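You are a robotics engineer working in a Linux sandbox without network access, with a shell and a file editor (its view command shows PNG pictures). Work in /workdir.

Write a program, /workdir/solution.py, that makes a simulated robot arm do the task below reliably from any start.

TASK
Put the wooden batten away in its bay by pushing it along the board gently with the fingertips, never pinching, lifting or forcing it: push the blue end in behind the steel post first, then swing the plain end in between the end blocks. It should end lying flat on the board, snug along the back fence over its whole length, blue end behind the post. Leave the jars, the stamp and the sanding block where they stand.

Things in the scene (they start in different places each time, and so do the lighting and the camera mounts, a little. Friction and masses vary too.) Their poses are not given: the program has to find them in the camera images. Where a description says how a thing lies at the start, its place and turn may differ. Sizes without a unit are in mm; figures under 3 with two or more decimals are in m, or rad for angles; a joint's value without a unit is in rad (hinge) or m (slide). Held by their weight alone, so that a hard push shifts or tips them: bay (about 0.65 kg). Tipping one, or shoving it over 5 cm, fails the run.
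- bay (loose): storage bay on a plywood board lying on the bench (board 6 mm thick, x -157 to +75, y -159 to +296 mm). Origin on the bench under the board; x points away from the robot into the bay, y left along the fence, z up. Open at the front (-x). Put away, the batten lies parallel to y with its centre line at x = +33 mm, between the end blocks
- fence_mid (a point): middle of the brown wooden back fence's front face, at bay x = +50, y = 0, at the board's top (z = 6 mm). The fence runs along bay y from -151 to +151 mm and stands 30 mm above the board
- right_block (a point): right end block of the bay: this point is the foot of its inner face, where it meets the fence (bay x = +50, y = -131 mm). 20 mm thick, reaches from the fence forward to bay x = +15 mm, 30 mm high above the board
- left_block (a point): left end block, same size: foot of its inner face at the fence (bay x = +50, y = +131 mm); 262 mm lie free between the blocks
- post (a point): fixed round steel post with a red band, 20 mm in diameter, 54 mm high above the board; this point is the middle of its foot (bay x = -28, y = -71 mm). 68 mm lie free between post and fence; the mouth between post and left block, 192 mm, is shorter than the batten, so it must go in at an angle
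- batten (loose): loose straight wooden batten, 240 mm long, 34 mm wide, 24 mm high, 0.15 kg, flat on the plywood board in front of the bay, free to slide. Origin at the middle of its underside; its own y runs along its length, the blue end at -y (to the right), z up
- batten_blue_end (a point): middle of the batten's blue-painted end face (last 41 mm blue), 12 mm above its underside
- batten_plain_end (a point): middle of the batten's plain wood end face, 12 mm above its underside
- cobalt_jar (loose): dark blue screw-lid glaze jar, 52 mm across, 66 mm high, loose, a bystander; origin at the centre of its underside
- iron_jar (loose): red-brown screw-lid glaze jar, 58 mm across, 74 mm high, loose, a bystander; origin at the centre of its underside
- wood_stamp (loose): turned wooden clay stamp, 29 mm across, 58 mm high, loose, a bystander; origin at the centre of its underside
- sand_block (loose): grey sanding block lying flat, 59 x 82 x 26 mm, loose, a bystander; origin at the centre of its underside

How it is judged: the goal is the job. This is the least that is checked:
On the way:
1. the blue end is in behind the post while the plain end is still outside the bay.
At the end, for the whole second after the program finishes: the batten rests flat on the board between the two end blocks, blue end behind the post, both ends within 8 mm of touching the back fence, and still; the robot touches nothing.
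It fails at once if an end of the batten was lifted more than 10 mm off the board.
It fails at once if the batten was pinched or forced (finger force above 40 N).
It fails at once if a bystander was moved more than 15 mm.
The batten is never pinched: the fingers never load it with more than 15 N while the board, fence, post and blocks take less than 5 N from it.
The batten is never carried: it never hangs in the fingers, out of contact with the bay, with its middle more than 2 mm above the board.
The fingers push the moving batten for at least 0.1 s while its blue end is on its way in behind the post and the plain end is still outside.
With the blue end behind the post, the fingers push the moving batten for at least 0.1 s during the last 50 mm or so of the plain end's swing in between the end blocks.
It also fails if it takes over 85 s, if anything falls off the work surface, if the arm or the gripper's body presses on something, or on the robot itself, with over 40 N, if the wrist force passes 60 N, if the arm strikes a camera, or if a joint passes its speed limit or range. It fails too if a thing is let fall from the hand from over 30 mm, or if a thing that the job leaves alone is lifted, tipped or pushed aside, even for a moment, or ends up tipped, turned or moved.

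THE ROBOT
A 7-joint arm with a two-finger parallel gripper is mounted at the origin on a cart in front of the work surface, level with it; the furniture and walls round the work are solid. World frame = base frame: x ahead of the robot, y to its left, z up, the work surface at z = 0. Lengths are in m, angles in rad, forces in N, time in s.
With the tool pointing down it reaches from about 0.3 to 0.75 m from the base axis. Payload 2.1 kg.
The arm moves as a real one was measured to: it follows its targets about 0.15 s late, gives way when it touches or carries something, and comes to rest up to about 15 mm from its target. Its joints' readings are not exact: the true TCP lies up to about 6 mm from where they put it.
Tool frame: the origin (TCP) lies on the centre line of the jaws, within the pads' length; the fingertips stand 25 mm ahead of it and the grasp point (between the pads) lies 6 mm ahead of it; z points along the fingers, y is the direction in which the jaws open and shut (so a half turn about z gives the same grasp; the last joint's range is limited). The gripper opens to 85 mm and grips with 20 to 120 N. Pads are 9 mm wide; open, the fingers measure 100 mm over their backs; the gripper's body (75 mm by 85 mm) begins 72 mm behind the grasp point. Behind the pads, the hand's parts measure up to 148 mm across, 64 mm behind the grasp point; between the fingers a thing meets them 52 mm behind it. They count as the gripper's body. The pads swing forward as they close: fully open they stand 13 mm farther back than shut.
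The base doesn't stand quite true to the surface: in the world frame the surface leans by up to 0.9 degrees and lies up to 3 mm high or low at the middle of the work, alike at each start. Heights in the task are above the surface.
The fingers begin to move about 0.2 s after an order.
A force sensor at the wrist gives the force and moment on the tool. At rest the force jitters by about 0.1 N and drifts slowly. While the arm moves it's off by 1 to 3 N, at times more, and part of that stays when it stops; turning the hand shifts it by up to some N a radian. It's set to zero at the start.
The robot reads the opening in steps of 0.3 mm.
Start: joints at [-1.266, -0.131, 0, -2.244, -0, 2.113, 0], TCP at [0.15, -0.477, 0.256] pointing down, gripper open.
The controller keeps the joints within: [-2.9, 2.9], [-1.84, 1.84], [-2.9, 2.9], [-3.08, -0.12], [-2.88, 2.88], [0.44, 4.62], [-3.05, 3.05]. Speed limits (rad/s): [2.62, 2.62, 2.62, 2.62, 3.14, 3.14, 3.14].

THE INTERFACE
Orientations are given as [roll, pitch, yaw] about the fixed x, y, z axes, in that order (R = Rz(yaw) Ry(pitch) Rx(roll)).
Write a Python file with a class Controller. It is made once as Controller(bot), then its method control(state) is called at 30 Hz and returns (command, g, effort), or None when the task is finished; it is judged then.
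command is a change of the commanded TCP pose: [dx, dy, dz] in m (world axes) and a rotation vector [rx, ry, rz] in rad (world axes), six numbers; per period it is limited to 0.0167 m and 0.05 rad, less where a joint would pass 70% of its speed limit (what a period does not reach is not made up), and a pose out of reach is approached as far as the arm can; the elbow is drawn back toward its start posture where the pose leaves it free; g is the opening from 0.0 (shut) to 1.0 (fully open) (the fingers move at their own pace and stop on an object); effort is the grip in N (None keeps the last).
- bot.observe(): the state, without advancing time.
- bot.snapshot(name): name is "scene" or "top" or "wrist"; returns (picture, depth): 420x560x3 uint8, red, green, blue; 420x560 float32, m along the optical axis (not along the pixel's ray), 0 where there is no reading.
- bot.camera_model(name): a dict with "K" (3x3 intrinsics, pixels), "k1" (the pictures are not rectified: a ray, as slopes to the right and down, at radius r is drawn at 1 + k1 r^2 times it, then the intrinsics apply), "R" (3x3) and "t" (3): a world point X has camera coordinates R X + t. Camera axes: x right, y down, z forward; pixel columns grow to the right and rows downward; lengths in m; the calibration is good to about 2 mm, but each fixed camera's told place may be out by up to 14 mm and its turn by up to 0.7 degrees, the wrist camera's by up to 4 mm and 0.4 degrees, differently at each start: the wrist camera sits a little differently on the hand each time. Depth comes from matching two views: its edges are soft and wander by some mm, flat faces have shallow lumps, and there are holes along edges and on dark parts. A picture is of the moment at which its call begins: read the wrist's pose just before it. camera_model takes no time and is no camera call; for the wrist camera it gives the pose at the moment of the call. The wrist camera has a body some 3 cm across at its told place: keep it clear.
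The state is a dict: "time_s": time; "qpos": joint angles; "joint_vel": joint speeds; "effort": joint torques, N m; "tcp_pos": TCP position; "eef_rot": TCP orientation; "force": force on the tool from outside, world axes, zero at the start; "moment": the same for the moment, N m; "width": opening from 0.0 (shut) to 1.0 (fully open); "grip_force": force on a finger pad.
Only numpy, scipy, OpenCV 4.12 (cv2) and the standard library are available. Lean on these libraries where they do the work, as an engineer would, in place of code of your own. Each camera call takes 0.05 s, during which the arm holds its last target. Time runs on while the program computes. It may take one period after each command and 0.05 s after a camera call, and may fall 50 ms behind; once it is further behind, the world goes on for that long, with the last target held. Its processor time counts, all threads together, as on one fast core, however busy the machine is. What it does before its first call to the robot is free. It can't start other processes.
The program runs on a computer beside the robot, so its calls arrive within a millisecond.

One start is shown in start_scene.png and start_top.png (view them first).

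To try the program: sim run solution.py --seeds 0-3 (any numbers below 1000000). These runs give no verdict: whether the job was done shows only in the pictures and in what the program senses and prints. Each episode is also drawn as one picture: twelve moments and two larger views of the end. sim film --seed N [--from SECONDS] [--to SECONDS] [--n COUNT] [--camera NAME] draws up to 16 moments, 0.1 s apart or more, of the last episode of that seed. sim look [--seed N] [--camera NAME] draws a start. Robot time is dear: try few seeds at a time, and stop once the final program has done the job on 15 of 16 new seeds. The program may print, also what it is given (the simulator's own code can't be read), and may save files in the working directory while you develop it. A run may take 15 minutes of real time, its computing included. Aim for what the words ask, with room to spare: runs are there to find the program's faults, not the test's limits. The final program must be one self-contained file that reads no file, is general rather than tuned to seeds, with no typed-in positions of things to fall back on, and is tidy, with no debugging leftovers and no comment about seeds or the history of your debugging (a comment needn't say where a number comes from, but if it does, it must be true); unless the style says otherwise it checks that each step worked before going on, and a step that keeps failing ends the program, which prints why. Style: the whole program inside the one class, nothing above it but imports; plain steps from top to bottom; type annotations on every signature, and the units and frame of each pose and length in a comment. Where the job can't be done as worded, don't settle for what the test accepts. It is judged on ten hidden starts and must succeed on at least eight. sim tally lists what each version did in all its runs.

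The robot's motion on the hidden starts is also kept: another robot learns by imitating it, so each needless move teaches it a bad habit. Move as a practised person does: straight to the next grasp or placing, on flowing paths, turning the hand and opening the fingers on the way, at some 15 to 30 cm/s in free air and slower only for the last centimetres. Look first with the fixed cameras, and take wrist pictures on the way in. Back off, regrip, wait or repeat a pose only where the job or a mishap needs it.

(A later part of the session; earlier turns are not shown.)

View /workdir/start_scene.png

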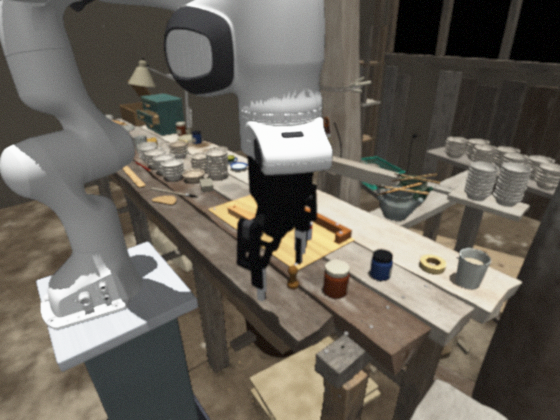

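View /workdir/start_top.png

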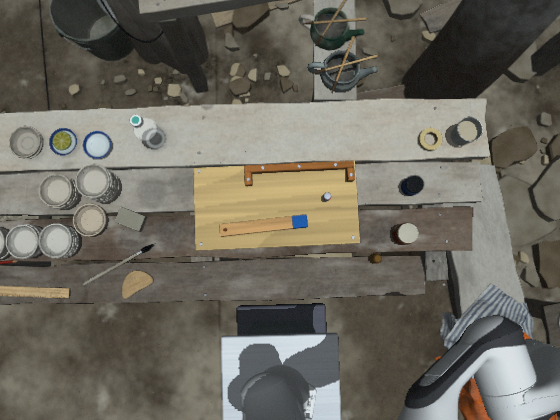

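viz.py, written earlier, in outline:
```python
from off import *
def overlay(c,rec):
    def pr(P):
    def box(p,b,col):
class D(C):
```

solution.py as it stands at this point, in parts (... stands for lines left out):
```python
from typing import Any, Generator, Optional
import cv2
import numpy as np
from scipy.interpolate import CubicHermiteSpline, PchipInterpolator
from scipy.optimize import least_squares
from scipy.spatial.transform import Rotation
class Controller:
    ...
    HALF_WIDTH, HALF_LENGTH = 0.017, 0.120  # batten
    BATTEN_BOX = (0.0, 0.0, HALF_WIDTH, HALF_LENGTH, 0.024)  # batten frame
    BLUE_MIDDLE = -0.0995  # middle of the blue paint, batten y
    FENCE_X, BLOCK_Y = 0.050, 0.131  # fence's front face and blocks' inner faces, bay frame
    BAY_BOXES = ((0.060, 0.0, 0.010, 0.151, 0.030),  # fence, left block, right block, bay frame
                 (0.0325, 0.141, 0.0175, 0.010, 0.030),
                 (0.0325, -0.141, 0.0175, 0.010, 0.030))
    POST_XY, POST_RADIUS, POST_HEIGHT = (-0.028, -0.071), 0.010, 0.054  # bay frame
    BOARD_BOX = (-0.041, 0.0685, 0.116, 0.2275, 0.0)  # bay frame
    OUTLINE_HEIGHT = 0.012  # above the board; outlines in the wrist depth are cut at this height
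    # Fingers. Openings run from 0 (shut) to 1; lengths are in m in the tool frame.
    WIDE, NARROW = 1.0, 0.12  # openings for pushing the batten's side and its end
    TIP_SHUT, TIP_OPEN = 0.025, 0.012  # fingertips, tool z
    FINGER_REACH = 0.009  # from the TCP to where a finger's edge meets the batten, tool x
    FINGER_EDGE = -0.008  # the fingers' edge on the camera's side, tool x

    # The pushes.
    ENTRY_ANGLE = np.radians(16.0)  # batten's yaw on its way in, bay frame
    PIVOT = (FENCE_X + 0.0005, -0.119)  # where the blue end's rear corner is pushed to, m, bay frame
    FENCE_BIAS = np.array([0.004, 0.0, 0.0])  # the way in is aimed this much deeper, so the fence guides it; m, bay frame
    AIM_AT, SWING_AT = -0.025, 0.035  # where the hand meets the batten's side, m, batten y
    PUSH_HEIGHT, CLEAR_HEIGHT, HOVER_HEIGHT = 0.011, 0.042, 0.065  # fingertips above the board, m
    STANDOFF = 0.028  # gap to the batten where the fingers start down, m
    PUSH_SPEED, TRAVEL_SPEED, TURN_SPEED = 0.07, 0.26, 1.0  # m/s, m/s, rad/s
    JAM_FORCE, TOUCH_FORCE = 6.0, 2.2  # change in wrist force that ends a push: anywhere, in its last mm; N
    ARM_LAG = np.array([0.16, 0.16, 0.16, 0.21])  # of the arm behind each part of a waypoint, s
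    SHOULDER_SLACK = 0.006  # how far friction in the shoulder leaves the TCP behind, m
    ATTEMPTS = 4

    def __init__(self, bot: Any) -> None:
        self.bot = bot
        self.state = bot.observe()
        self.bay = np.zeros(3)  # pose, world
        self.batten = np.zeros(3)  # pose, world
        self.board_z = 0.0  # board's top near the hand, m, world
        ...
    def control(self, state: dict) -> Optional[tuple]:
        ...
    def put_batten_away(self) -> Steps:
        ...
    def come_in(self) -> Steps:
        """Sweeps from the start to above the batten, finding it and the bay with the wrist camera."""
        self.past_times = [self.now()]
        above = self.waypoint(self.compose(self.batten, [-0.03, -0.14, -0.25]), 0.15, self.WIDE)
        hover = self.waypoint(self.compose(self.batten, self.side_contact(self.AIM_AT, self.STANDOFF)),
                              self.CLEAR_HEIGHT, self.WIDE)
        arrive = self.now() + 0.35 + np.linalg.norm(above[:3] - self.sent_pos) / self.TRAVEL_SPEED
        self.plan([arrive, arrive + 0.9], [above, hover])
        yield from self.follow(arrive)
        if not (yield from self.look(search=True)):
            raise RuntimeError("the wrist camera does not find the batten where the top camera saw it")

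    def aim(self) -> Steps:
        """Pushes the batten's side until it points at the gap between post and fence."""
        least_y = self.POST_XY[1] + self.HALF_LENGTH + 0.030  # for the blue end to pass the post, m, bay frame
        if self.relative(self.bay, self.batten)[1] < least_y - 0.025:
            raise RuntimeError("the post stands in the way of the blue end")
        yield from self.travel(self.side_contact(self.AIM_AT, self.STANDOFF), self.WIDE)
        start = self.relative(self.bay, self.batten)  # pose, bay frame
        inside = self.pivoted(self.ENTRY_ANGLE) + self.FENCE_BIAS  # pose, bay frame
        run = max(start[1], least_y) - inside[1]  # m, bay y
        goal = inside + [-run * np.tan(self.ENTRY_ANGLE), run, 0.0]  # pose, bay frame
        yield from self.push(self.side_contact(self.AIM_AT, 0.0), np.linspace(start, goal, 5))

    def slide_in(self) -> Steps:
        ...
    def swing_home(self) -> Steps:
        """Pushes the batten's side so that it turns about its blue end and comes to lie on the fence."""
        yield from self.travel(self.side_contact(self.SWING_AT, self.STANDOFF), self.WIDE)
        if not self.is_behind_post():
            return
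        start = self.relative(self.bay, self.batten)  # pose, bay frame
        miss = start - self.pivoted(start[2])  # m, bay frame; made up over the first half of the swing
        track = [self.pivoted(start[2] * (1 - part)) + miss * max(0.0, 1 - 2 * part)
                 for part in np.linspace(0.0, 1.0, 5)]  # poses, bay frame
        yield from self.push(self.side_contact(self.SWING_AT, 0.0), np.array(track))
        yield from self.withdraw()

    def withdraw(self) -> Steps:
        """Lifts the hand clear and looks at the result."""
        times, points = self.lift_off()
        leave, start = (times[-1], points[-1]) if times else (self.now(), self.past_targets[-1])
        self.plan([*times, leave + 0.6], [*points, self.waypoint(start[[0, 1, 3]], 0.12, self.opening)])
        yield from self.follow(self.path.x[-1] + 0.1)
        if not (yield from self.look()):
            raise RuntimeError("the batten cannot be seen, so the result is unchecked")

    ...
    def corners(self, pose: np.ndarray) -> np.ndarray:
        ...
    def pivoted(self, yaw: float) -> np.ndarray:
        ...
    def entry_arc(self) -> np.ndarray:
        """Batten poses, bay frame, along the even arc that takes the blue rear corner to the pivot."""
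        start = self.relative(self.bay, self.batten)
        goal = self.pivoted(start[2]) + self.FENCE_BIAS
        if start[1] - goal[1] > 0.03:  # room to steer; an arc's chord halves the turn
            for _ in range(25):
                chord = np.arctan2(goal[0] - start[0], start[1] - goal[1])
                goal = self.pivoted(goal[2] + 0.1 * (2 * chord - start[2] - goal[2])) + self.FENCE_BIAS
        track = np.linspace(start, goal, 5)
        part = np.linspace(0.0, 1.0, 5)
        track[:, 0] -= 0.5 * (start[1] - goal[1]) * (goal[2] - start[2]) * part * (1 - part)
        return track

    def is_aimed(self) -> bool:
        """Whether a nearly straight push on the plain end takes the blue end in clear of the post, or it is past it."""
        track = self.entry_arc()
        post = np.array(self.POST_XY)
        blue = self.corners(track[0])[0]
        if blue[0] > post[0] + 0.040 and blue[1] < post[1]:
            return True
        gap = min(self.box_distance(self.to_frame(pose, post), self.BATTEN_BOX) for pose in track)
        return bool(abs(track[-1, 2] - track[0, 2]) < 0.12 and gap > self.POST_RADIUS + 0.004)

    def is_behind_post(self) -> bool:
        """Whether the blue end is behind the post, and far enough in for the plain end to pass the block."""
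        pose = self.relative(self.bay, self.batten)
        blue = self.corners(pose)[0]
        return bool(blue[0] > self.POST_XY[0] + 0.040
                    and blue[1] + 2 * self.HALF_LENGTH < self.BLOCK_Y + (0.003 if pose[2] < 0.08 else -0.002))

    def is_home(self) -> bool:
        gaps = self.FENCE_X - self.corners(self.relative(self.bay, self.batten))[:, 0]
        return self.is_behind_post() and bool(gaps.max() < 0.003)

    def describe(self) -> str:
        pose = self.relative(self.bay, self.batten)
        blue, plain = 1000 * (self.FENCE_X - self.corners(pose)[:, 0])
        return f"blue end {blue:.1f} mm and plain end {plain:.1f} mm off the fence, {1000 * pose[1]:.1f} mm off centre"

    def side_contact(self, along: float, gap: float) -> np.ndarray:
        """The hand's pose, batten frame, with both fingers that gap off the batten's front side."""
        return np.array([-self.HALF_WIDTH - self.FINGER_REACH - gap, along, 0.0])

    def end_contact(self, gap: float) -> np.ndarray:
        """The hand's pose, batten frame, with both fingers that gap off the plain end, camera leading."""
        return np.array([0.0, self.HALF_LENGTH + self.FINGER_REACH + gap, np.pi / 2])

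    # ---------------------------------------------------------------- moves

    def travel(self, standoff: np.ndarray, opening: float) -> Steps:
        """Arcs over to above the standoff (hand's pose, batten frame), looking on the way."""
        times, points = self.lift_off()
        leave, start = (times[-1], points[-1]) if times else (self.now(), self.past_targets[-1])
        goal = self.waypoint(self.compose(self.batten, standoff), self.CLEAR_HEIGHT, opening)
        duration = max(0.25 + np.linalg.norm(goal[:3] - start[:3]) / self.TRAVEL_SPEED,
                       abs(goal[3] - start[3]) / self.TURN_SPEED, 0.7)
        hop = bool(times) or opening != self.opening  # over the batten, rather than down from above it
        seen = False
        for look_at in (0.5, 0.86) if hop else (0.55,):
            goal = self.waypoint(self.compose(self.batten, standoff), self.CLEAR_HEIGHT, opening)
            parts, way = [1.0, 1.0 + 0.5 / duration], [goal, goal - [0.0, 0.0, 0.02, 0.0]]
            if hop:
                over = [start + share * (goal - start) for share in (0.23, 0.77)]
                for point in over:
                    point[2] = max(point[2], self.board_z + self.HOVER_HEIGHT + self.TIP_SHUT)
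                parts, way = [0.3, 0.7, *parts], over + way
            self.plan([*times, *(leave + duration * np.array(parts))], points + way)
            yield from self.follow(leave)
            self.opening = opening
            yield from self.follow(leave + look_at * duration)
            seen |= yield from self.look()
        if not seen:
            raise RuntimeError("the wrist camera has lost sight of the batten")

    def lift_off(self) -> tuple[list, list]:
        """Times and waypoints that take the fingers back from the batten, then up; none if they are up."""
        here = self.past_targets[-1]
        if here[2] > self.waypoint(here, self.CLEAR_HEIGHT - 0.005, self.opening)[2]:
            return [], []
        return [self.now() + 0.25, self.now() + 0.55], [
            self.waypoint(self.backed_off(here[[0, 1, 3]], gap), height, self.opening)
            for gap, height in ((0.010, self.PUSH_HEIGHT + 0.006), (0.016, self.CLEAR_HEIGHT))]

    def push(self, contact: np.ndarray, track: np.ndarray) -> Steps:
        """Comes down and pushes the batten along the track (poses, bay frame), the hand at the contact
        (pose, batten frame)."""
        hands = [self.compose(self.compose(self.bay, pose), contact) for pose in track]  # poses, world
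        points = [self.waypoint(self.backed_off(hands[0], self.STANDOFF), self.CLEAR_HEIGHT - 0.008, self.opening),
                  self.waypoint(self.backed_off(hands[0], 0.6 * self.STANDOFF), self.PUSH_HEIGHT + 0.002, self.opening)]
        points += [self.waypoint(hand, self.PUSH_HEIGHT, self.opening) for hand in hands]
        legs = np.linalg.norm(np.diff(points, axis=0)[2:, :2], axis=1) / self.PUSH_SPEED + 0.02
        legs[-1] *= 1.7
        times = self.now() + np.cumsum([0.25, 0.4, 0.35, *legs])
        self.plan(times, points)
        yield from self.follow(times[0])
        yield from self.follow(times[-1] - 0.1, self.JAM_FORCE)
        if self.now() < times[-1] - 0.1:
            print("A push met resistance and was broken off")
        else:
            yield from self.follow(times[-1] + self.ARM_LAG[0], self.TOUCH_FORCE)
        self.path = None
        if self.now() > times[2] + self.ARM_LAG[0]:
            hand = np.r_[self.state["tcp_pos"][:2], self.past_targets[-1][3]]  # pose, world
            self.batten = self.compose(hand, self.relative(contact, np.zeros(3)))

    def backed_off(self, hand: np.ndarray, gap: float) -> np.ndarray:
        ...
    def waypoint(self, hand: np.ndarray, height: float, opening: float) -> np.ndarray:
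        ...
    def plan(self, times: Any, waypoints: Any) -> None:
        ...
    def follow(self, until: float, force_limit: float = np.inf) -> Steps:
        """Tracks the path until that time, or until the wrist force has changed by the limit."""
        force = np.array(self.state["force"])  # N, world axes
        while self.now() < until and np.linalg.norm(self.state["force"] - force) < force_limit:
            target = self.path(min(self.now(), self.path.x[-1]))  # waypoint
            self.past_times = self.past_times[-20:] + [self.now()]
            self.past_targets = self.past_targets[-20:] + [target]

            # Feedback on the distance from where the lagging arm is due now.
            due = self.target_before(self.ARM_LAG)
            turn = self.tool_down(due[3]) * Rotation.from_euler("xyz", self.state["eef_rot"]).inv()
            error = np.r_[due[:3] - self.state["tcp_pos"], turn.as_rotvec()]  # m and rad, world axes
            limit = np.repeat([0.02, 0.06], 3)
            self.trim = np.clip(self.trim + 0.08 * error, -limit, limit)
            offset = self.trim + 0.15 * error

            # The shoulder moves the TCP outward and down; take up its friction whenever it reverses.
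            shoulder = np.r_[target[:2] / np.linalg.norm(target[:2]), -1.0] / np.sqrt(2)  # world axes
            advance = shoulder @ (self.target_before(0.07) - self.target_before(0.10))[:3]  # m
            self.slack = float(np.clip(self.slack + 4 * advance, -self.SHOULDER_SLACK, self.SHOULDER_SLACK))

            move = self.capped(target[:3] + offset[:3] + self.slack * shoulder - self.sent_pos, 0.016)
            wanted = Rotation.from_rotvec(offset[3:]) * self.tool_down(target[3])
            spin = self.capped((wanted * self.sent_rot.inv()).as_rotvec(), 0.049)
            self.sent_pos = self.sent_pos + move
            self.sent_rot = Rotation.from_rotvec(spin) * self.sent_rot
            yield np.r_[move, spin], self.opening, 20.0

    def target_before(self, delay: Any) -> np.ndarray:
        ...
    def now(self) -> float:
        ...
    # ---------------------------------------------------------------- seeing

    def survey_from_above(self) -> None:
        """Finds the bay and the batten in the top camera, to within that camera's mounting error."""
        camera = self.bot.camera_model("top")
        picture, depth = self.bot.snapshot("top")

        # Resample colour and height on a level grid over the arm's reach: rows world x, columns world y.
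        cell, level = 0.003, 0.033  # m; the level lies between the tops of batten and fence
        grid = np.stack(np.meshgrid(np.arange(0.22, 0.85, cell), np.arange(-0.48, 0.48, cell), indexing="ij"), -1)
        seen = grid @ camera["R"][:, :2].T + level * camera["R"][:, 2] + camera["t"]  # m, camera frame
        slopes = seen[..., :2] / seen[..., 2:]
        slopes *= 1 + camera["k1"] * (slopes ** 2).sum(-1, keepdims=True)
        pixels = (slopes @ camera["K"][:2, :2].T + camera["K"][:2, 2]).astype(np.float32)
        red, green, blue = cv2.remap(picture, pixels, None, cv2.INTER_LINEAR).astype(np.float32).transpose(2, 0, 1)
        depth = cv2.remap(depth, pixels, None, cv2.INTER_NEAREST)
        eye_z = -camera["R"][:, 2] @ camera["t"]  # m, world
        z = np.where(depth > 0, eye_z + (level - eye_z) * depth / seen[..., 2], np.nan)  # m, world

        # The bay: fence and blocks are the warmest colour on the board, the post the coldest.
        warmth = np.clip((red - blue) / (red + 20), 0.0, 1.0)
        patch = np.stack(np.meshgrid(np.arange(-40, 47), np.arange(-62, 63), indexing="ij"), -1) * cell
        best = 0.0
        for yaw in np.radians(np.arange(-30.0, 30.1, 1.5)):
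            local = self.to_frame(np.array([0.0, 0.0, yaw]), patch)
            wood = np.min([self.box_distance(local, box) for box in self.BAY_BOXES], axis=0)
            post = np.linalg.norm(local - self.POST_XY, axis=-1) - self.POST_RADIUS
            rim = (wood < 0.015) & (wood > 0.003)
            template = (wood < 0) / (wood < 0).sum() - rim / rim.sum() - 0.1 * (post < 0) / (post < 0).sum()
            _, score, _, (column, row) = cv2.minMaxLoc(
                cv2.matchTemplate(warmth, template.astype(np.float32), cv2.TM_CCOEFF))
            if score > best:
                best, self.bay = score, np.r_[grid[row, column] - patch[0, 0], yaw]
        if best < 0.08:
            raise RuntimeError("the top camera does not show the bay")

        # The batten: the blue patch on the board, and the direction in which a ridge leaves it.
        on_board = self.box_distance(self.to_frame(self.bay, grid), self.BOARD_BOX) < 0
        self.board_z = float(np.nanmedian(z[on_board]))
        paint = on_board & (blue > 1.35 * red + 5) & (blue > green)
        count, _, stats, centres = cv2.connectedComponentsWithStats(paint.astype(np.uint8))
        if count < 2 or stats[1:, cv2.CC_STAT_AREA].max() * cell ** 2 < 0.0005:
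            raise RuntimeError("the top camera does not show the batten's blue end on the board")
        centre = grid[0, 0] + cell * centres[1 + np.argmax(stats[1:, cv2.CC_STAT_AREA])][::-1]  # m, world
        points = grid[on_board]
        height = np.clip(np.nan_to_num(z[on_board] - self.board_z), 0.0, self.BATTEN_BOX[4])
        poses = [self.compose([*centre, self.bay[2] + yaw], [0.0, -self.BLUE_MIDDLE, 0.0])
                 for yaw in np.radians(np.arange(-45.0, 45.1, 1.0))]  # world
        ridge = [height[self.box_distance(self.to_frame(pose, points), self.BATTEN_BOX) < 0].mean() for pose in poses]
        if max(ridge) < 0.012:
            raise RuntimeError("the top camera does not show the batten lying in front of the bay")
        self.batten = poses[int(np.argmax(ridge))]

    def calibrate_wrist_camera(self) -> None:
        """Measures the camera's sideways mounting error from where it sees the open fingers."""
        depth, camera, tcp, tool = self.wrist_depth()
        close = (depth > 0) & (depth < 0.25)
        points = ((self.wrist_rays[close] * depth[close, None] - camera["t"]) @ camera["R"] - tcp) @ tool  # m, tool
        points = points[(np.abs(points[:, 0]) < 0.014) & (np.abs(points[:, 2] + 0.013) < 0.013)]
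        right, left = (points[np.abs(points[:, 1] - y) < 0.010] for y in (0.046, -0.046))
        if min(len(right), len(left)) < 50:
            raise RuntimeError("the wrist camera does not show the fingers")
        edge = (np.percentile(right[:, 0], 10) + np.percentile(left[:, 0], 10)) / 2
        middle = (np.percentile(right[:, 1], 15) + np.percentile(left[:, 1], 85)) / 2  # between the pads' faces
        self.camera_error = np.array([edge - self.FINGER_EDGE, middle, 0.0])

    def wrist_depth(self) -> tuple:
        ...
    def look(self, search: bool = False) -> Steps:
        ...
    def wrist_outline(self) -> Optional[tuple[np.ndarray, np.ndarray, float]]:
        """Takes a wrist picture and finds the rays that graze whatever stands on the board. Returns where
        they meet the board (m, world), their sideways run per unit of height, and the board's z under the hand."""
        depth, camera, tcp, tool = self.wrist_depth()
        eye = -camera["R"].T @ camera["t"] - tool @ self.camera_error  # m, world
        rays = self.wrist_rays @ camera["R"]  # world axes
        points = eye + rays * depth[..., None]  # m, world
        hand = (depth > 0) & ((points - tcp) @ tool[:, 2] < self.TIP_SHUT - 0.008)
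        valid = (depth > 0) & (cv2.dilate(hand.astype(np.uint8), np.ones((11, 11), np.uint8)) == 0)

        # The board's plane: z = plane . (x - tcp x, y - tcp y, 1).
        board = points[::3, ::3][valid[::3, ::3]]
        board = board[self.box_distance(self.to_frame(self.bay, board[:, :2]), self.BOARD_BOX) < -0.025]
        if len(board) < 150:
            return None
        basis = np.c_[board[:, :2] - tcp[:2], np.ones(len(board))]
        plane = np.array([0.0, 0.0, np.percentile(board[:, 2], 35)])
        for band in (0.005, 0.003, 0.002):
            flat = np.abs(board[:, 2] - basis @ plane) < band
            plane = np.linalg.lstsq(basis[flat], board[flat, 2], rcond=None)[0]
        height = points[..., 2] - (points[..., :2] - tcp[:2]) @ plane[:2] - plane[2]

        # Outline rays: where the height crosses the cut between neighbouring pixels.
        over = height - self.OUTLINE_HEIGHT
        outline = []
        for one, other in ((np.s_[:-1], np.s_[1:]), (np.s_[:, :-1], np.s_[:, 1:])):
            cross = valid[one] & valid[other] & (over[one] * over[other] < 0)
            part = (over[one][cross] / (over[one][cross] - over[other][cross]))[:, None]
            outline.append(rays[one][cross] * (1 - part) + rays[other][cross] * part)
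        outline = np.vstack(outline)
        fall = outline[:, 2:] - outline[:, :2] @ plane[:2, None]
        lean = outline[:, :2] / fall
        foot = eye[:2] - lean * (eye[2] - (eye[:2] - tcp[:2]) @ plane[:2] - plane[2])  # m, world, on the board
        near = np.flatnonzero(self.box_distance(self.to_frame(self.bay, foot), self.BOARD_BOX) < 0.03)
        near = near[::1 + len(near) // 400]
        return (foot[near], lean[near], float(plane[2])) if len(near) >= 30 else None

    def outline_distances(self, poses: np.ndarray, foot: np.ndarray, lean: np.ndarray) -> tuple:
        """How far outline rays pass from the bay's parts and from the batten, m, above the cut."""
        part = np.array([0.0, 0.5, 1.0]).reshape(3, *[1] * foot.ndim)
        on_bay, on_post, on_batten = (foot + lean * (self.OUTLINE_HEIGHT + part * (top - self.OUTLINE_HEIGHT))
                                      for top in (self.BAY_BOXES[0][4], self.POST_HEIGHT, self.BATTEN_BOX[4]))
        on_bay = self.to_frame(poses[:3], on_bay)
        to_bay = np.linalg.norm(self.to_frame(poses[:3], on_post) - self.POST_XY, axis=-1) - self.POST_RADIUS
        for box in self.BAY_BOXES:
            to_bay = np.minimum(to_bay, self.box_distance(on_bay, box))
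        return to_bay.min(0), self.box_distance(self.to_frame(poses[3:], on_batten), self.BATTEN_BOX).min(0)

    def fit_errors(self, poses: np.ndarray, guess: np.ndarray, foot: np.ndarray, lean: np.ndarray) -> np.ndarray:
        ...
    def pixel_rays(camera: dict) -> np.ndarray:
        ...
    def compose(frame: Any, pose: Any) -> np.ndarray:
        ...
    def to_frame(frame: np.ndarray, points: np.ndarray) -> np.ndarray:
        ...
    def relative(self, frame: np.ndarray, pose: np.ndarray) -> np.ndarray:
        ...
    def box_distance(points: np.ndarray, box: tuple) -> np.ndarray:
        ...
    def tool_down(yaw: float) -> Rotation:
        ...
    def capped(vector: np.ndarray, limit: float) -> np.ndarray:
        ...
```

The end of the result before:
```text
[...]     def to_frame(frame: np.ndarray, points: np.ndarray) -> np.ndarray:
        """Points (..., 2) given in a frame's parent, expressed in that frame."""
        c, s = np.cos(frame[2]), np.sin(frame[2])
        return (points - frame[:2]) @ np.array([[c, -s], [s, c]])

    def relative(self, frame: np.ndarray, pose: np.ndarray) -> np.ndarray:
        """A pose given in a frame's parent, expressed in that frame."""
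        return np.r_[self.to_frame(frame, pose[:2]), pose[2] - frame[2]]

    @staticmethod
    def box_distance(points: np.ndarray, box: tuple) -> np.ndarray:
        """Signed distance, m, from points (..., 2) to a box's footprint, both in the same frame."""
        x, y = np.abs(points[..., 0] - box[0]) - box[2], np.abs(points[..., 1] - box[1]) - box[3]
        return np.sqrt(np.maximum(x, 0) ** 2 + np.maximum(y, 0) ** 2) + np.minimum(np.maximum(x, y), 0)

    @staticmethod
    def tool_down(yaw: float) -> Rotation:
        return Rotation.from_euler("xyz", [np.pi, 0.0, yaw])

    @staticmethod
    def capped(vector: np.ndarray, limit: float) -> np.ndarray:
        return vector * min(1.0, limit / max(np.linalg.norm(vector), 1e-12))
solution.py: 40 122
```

```bash
cd /workdir; python3 - <<'E'
s=open('solution.py').read()
def rep(a,b,n=1):
    global s
    assert s.count(a)==n,a
    s=s.replace(a,b)
def block(a,b,new):
    global s
    i=s.index(a); j=s.index(b,i); s=s[:i]+new+s[j:]
rep("# the way in is aimed this much deeper, so the fence guides it; m, bay frame","# aim this much deeper, so the fence guides the end; m, bay frame")
rep("    ENTRY_ANGLE =","    BEHIND_X = 0.012  # a blue rear corner beyond this is on the fence's side of the post, m, bay x\n    ENTRY_ANGLE =")
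rep("    ATTEMPTS = 4\n","    SNUG_GAP = 0.003  # largest gap to the fence that counts as put away, m\n    ATTEMPTS = 4\n")
rep('''        above = self.waypoint(self.compose(self.batten, [-0.03, -0.14, -0.25]), 0.15, self.WIDE)
''','''        lookout = [-0.03, -0.14, -0.25]  # hand's pose, batten frame; from 0.15 m up it sees batten and bay
        above = self.waypoint(self.compose(self.batten, lookout), 0.15, self.WIDE)
''')
rep("        self.plan([*times, leave + 0.6], [*points, self.waypoint(start[[0, 1, 3]], 0.12, self.opening)])\n",
"        top = self.waypoint(start[[0, 1, 3]], 0.12, self.opening)  # from 0.12 m up the camera sees the whole bay\n        self.plan([*times, leave + 0.6], [*points, top])\n")
block("    def is_aimed(","    def side_contact(",'''    def is_aimed(self) -> bool:
        """Whether the blue end is past the post, or a nearly straight push on the plain end takes it there."""
        track = self.entry_arc()  # poses, bay frame
        post = np.array(self.POST_XY)  # m, bay frame
        blue = self.corners(track[0])[0]  # m, bay frame
        if blue[0] > self.BEHIND_X and blue[1] < post[1]:
            return True
        turn = abs(track[-1, 2] - track[0, 2])  # rad
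        gap = min(self.box_distance(self.to_frame(pose, post), self.BATTEN_BOX) for pose in track)  # m
        return bool(turn < 0.12 and gap > self.POST_RADIUS + 0.004)

    def is_behind_post(self) -> bool:
        """Whether the blue end is behind the post, and far enough in for the plain end to pass the left block."""
        pose = self.relative(self.bay, self.batten)  # bay frame
        blue = self.corners(pose)[0]  # m, bay frame
        room = self.BLOCK_Y - blue[1] - 2 * self.HALF_LENGTH  # between plain end and left block, m
        passed_block = pose[2] < 0.08  # then only measuring error can make the room negative
        return bool(blue[0] > self.BEHIND_X and room > (-0.003 if passed_block else 0.002))

    def fence_gaps(self) -> np.ndarray:
        """How far the blue and the plain end lie from the fence, m, along bay x."""
        return self.FENCE_X - self.corners(self.relative(self.bay, self.batten))[:, 0]

    def is_home(self) -> bool:
        return self.is_behind_post() and bool(self.fence_gaps().max() < self.SNUG_GAP)

    def describe(self) -> str:
        blue, plain = 1000 * self.fence_gaps()  # mm
        along = 1000 * self.relative(self.bay, self.batten)[1]  # mm, bay y
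        return f"blue end {blue:.1f} mm and plain end {plain:.1f} mm off the fence, {along:.1f} mm off centre"

''')
rep('''        start = self.relative(self.bay, self.batten)
        goal = self.pivoted(start[2]) + self.FENCE_BIAS
''','''        start = self.relative(self.bay, self.batten)  # pose, bay frame
        goal = self.pivoted(start[2]) + self.FENCE_BIAS  # pose, bay frame
''')
rep("* part * (1 - part)\n","* part * (1 - part)  # the arc's bulge, m\n")
rep("goal - [0.0, 0.0, 0.02, 0.0]]\n","goal - [0.0, 0.0, 0.02, 0.0]]  # ends heading down\n")
rep("(0.016, self.CLEAR_HEIGHT))]","(0.016, self.CLEAR_HEIGHT))]  # m")
block("        points = [self.waypoint(self.backed_off(hands[0], self.STANDOFF)","        points += [self.waypoint(hand,",'''        run_in = ((self.STANDOFF, self.CLEAR_HEIGHT - 0.008), (0.6 * self.STANDOFF, self.PUSH_HEIGHT + 0.002))  # m
        points = [self.waypoint(self.backed_off(hands[0], gap), height, self.opening) for gap, height in run_in]
''')
rep("/ self.PUSH_SPEED + 0.02\n        legs[-1] *= 1.7\n","/ self.PUSH_SPEED + 0.02  # s\n        legs[-1] *= 1.7  # easing to a stop\n")
rep("        if self.now() > times[2] + self.ARM_LAG[0]:\n","        if self.now() > times[2] + self.ARM_LAG[0]:  # the fingers reached the batten, so it lies against them\n")
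rep("limit = np.repeat([0.02, 0.06], 3)\n","limit = np.repeat([0.02, 0.06], 3)  # m, rad\n")
rep("- self.sent_pos, 0.016)\n","- self.sent_pos, 0.016)  # m\n")
rep(".as_rotvec(), 0.049)\n",".as_rotvec(), 0.049)  # rad\n")
rep('indexing="ij"), -1)\n        seen','indexing="ij"), -1)\n        seen')
rep("level grid over the arm's reach: rows world x, columns world y.","level grid (m, world) over the arm's reach: rows x, columns y.")
rep('indexing="ij"), -1) * cell\n','indexing="ij"), -1) * cell  # m\n')
rep("self.bay, np.r_[grid","self.bay, np.r_[grid",0)
rep("np.r_[grid[row, column] - patch[0, 0], yaw]\n","np.r_[grid[row, column] - patch[0, 0], yaw]\n")
rep("self.BATTEN_BOX[4])\n        poses","self.BATTEN_BOX[4])  # above the board, m\n        poses")
rep("for y in (0.046, -0.046))\n","for y in (0.046, -0.046))  # m, tool y\n")
rep("np.percentile(left[:, 0], 10)) / 2\n","np.percentile(left[:, 0], 10)) / 2  # m, tool x\n")
rep("# between the pads' faces","# of the pads, m, tool y")
rep("for band in (0.005, 0.003, 0.002):\n","for band in (0.005, 0.003, 0.002):  # m\n")
rep("@ plane[:2] - plane[2]\n\n","@ plane[:2] - plane[2]  # above the board, m\n\n")
open('solution.py','w').write(s)
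E
awk 'length>120{print FILENAME": "FNR" "length}' solution.py
cat solution.py devtail.py > fault.py; cat >> fault.py <<'E'
Dev=Controller
class Controller(Dev):
    def push(s,contact,track):
        s.n=getattr(s,'n',0)+1
        u=np.linspace(0,4*{3:.8}.get(s.n,1),5); tr=np.array([np.interp(u,range(5),c) for c in track.T]).T
        yield from super().push(contact,tr)
E
sim run fault.py --seeds 21; python3 plot.py
```

View /workdir/m.png

```text
seed 21: ran (17.53 s, 0.12 s of it while the program computed)
  peaks (forces smoothed over 0.04 s; joint_speed as a share of its limit): {'wrist_N': 3.25, 'joint_speed': 0.41}
  printed:
     0.00 top bay(595.0,-93.0,-10.5) rel(-81.7,121.9,-7.0) cpu 0.278
     0.22 cam err [-2.  -0.4  0. ]
     2.67 look True bay(587.0,-106.6,-9.6) bat(527.2,25.8,-16.1) rel(-81.2,120.5,-6.5) z 4.8 cpu 0.055
     3.22 look True bay(587.5,-104.6,-9.6) bat(528.3,29.4,-15.8) rel(-80.8,122.3,-6.2) z 6.3 cpu 0.060
     5.48 pushed goal(-32.4,122.3,16.0) bat(577.8,19.8,6.4) rel(-30.4,121.1,16.0)
     6.97 look True bay(587.8,-101.4,-9.5) bat(578.4,19.9,6.1) rel(-29.3,118.0,15.6) z 8.5 cpu 0.055
     7.52 look True bay(587.7,-101.1,-9.4) bat(578.2,20.2,5.9) rel(-29.2,118.2,15.3) z 10.0 cpu 0.053
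    10.98 pushed goal(5.7,-8.0,15.7) bat(594.0,-109.7,6.2) rel(7.5,-7.4,15.7)
    12.47 look True bay(587.0,-102.5,-9.3) bat(585.0,-110.3,3.7) rel(-0.7,-8.0,13.0) z 7.8 cpu 0.090
    13.02 look True bay(587.3,-103.5,-9.3) bat(585.3,-110.6,3.7) rel(-0.9,-7.3,13.0) z 6.6 cpu 0.045
    14.85 pushed goal(28.1,0.1,2.6) bat(616.6,-108.5,-6.7) rel(29.7,-0.2,2.6)
    16.23 look True bay(586.4,-104.3,-9.1) bat(618.5,-108.5,-8.6) rel(32.4,0.9,0.5) z 6.9 cpu 0.078
    Put away: blue end -0.4 mm and plain end 1.7 mm off the fence, 0.9 mm off centre
seed 21 drawn, picture: /workdir/pics/film_7_21.png
1 run
```

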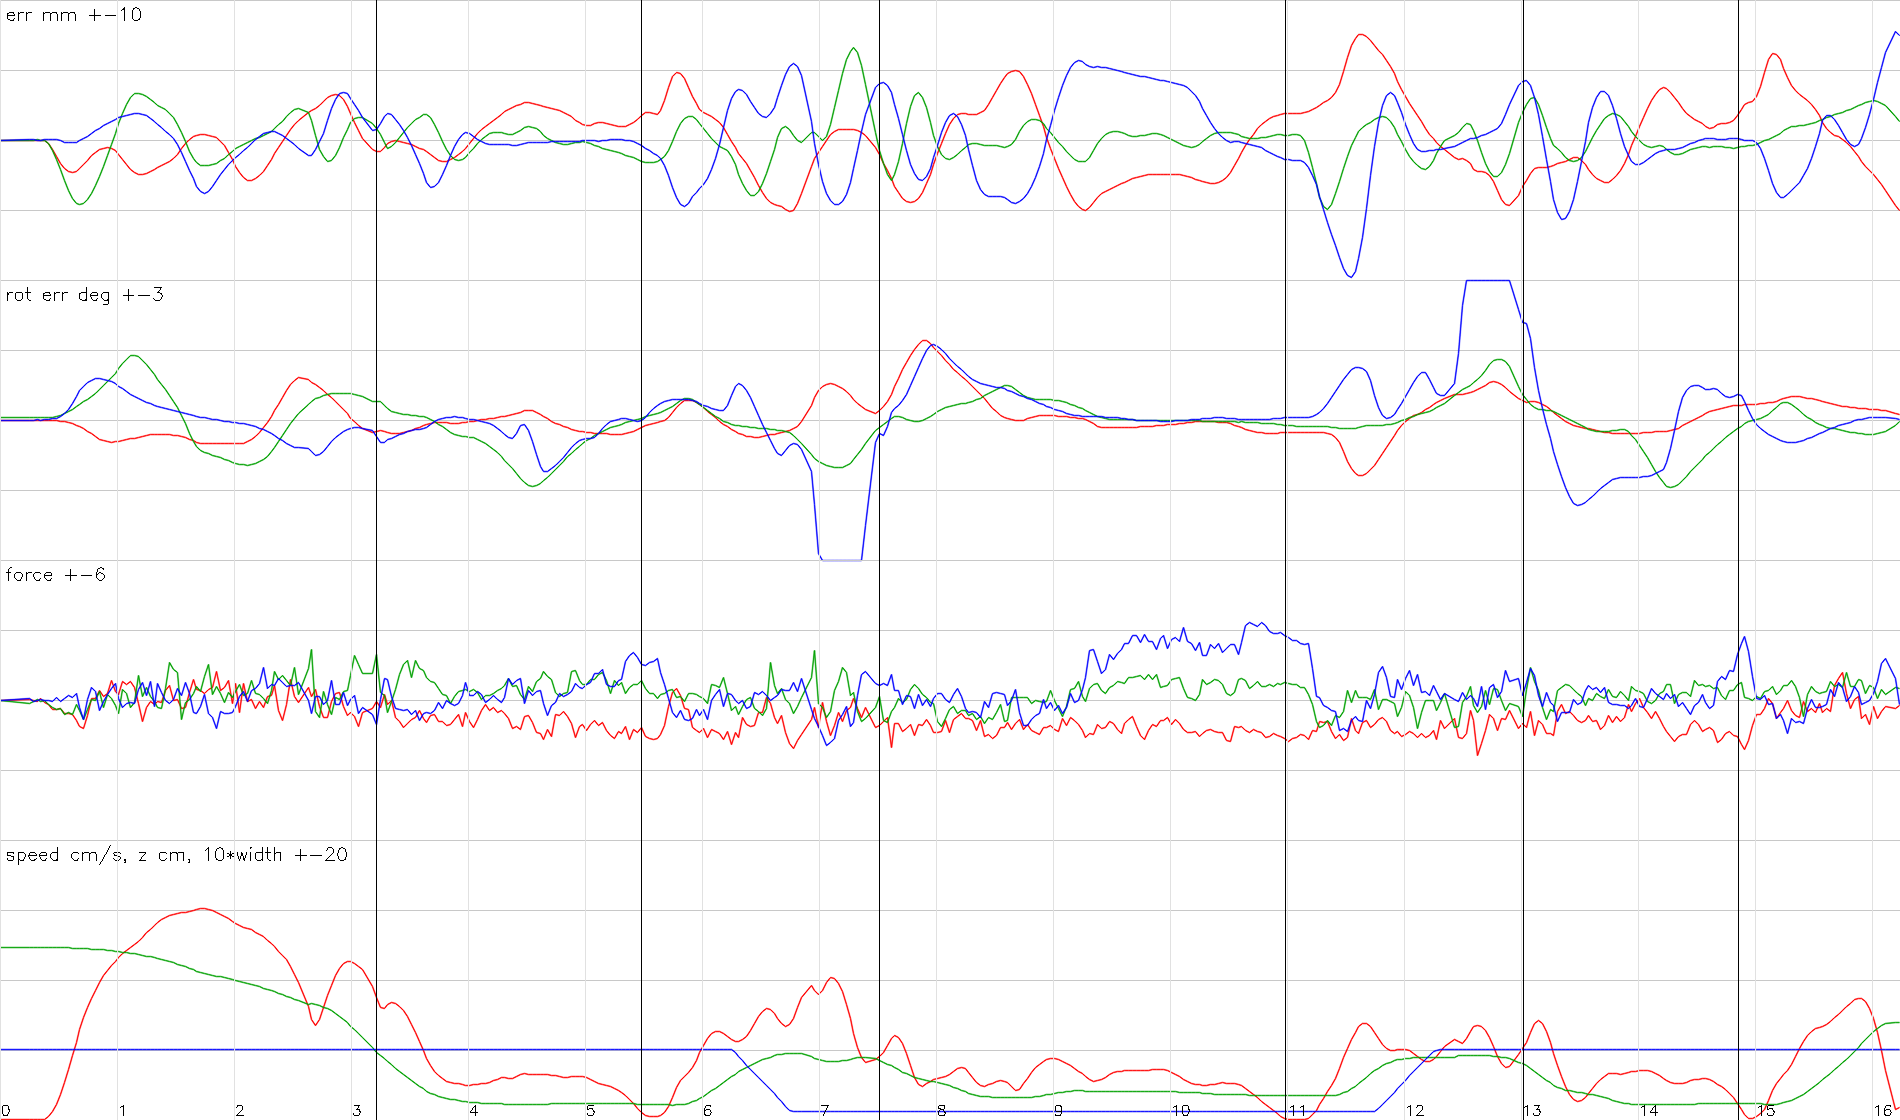

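```bash
cd /workdir; cat > t4.py <<'E'
from viz import *
rows=[]
for f in sorted(glob.glob('d/run*'))[-3:]:
    log,pics,ev=pickle.load(open(f,'rb')); c=C.__new__(C); rec,c.bay,c.batten,c.board_z,c.camera_error=pics[-1]
    a=cv2.resize(rec[3][220:340,:450,::-1],None,fx=2,fy=2,interpolation=cv2.INTER_CUBIC); b=overlay(c,rec)[440:680,:900]
    rows.append(cv2.convertScaleAbs(np.hstack([a,b]),alpha=1.3)); print(c.describe())
    t0=ev[-1][0]
    for l in log:
        st=l[0]
        if -.2<st['time_s']-t0<.6: print(round(st['time_s'],2),(c.relative(c.bay,np.r_[st['tcp_pos'][:2],st['eef_rot'][2]])*[1e3,1e3,57.3]).round(1),round((st['tcp_pos'][2]-c.board_z)*1e3-12,1),end=' | ') if round(st['time_s']*30)%3==0 else 0
    print()
cv2.imwrite('m.png',np.vstack(rows))
E
python3 t4.py; sim film --seed 21 --from 14.2 --to 15.7 --n 8 --camera wrist
```

View /workdir/m.png

```text
blue end -0.6 mm and plain end -1.7 mm off the fence, 4.6 mm off centre
14.71 [ 2.2 36.4  3.5] 11.0 | 14.81 [ 6.6 38.3  1.7] 11.0 | 14.91 [ 8.5 38.6  0.2] 11.1 | 15.01 [ 8.5 38.8 -0.3] 10.7 | 15.11 [ 8.2 38.6 -0.4] 10.8 | 15.21 [ 5.4 38.6 -0.6] 12.0 | 15.31 [ 1.4 38.5 -0.6] 15.7 | 15.41 [-1.4 38.4 -0.5] 23.5 | 
blue end -1.0 mm and plain end -2.7 mm off the fence, 4.8 mm off centre
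15.1 [ 1.2 35.3  3.6] 10.3 | 15.2 [ 5.9 36.6  1.8] 10.4 | 15.3 [ 8.4 37.4  0.3] 10.2 | 15.4 [ 8.7 37.5 -0.5] 10.2 | 15.5 [ 8.4 37.6 -0.6] 10.2 | 15.6 [ 5.5 37.8 -0.7] 11.1 | 15.7 [ 1.4 38.2 -0.7] 15.1 | 15.8 [-1.4 38.2 -0.7] 23.2 | 
blue end -0.4 mm and plain end 1.7 mm off the fence, 0.9 mm off centre

picture: /workdir/pics/part_0_21.png
```

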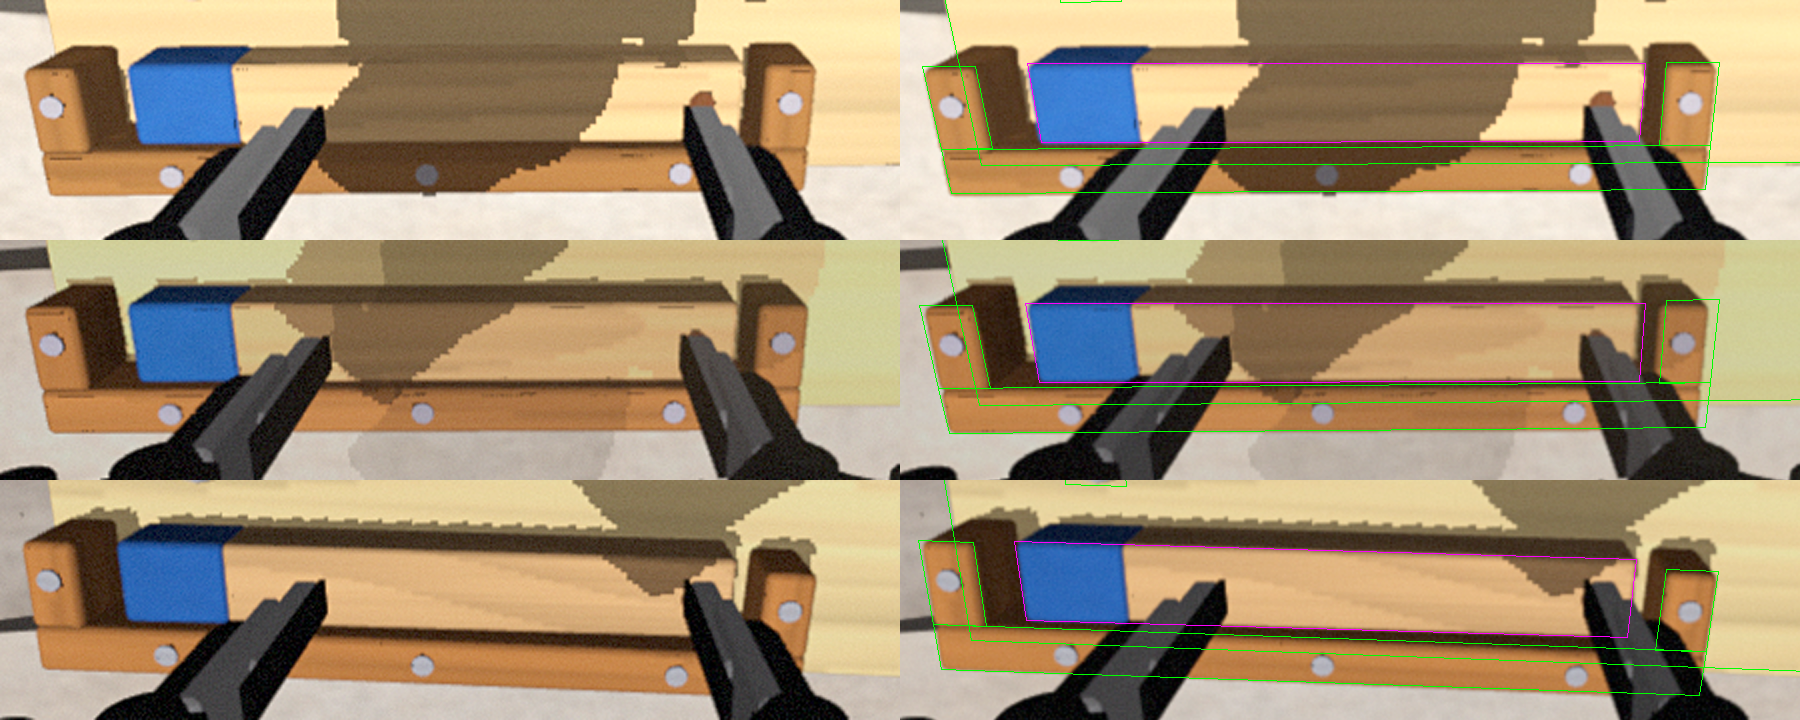

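```bash
cd /workdir; python3 - <<'E'
s=open('solution.py').read()
def rep(a,b,n=1):
    global s
    assert s.count(a)==n,a
    s=s.replace(a,b)
def block(a,b,new):
    global s
    i=s.index(a); j=s.index(b,i); s=s[:i]+new+s[j:]
rep("SNUG_GAP = 0.003  # largest gap","SNUG_GAP = 0.002  # largest measured gap")
block("            # Feedback on the distance","            move = self.capped",'''            # How far the lagging arm is from where it is due now.
            due = self.target_before(self.ARM_LAG)
            turn = self.tool_down(due[3]) * Rotation.from_euler("xyz", self.state["eef_rot"]).inv()
            error = np.r_[due[:3] - self.state["tcp_pos"], turn.as_rotvec()]  # m and rad, world axes

            # The shoulder moves the TCP outward and down. When it reverses, its friction is taken up first.
            shoulder = np.r_[target[:2] / np.linalg.norm(target[:2]), -1.0, 0.0, 0.0, 0.0] / np.sqrt(2)  # world axes
            advance = shoulder[:3] @ (self.target_before(0.07) - self.target_before(0.10))[:3]  # m
            slack = self.slack + 4 * advance + 0.2 * shoulder @ error  # m
            self.slack = float(np.clip(slack, -self.SHOULDER_SLACK, self.SHOULDER_SLACK))
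            rest = error - shoulder * (shoulder @ error) if slack == self.slack else error

            # The rest of the error is integrated away.
            limit = np.repeat([0.02, 0.06], 3)  # m, rad
            self.trim = np.clip(self.trim + 0.08 * rest, -limit, limit)
            offset = self.trim + 0.15 * error + self.slack * shoulder  # m and rad, world axes
''')
rep("offset[:3] + self.slack * shoulder - self","offset[:3] - self")
open('solution.py','w').write(s)
E
cat solution.py devtail.py > dev.py; sim run dev.py --seeds 21; python3 plot.py
```

View /workdir/m.png

```text
seed 21: ran (17.48 s)
  peaks (forces smoothed over 0.04 s; joint_speed as a share of its limit): {'wrist_N': 3.96, 'joint_speed': 0.4}
  printed:
     0.00 top bay(595.0,-93.0,-10.5) rel(-81.7,121.9,-7.0) cpu 0.194
     0.10 cam err [-1.8 -0.4  0. ]
     2.55 look True bay(587.4,-106.6,-9.5) bat(527.3,26.5,-16.1) rel(-81.3,121.4,-6.6) z 4.8 cpu 0.088
     3.10 look True bay(587.3,-104.4,-9.5) bat(528.0,29.3,-15.8) rel(-80.5,122.2,-6.3) z 6.3 cpu 0.076
     5.37 pushed goal(-32.3,122.2,16.0) bat(577.3,19.8,6.5) rel(-30.3,120.9,16.0)
     6.85 look True bay(587.7,-101.0,-9.4) bat(577.7,20.3,6.1) rel(-29.7,118.0,15.5) z 8.5 cpu 0.075
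     7.40 look True bay(587.8,-101.3,-9.4) bat(577.5,20.6,6.0) rel(-30.0,118.6,15.4) z 10.0 cpu 0.075
    10.87 pushed goal(5.4,-8.2,15.8) bat(590.2,-110.4,6.4) rel(3.8,-8.5,15.8)
    12.35 look True bay(586.7,-102.6,-9.3) bat(585.2,-110.6,5.9) rel(-0.2,-8.1,15.2) z 7.7 cpu 0.096
    12.90 look True bay(587.4,-103.6,-9.3) bat(585.6,-110.8,5.9) rel(-0.6,-7.4,15.1) z 6.6 cpu 0.060
    14.80 pushed goal(33.5,1.0,0.0) bat(619.1,-108.3,-9.3) rel(32.1,0.5,-0.0)
    16.18 look True bay(587.0,-104.3,-9.2) bat(620.9,-107.3,-9.3) rel(33.9,2.5,-0.2) z 7.0 cpu 0.056
    Put away: blue end -0.6 mm and plain end -1.3 mm off the fence, 2.5 mm off centre
seed 21 drawn, picture: /workdir/pics/film_8_21.png
1 run
```

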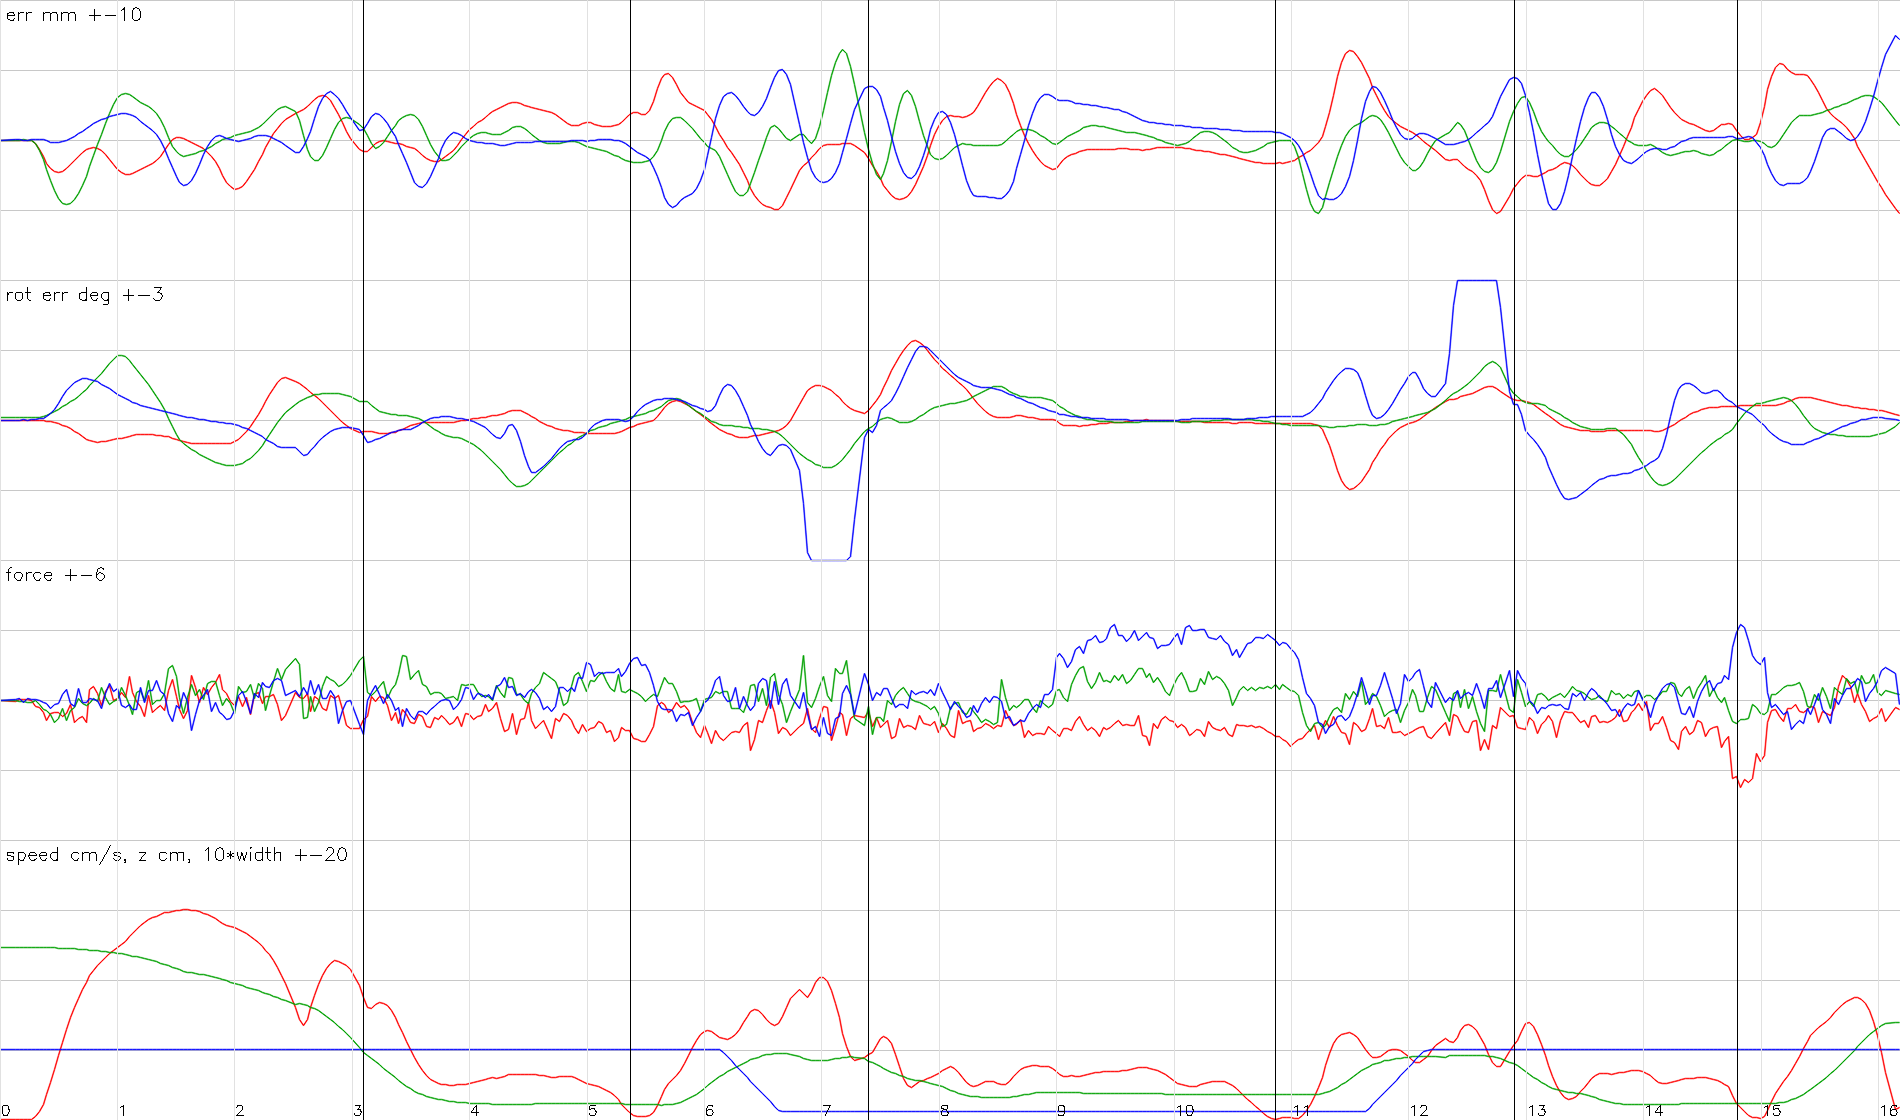

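```bash
cd /workdir; python3 - <<'E'
s=open('solution.py').read()
a='''        while self.now() < until and np.linalg.norm(self.state["force"] - force) < force_limit:
'''
assert a in s
s=s.replace(a,'''        weights = np.array([1.0, 1.0, 0.5])  # the fingers' friction on the batten adds some vertical force
        while self.now() < until and np.linalg.norm(weights * (self.state["force"] - force)) < force_limit:
''')
open('solution.py','w').write(s)
E
awk 'length>120{print FILENAME": "FNR" "length}' solution.py; sim run solution.py --seeds 100-103
```

```text
seed 100: ran (17.5 s, 0.08 s of it while the program computed)
  peaks (forces smoothed over 0.04 s; joint_speed as a share of its limit): {'wrist_N': 3.59, 'joint_speed': 0.41}
  printed:
    Put away: blue end -0.4 mm and plain end -1.0 mm off the fence, 3.8 mm off centre
seed 101: ran (17.77 s, 0.12 s of it while the program computed)
  peaks (forces smoothed over 0.04 s; joint_speed as a share of its limit): {'wrist_N': 4.02, 'joint_speed': 0.4}
  printed:
    Put away: blue end -0.2 mm and plain end -1.2 mm off the fence, 4.6 mm off centre
seed 102: ran (17.4 s, 0.12 s of it while the program computed)
  peaks (forces smoothed over 0.04 s; joint_speed as a share of its limit): {'wrist_N': 2.88, 'joint_speed': 0.4}
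  printed:
    Put away: blue end -0.5 mm and plain end -1.0 mm off the fence, -0.0 mm off centre
seed 103: ran (17.04 s, 0.12 s of it while the program computed)
  peaks (forces smoothed over 0.04 s; joint_speed as a share of its limit): {'wrist_N': 4.42, 'joint_speed': 0.41}
  printed:
    Put away: blue end -0.5 mm and plain end -2.1 mm off the fence, 5.9 mm off centre
seed 100 drawn, picture: /workdir/pics/film_12_100.png
seed 101 drawn, picture: /workdir/pics/film_12_101.png
seed 102 drawn, picture: /workdir/pics/film_12_102.png
seed 103 drawn, picture: /workdir/pics/film_12_103.png
4 run
```

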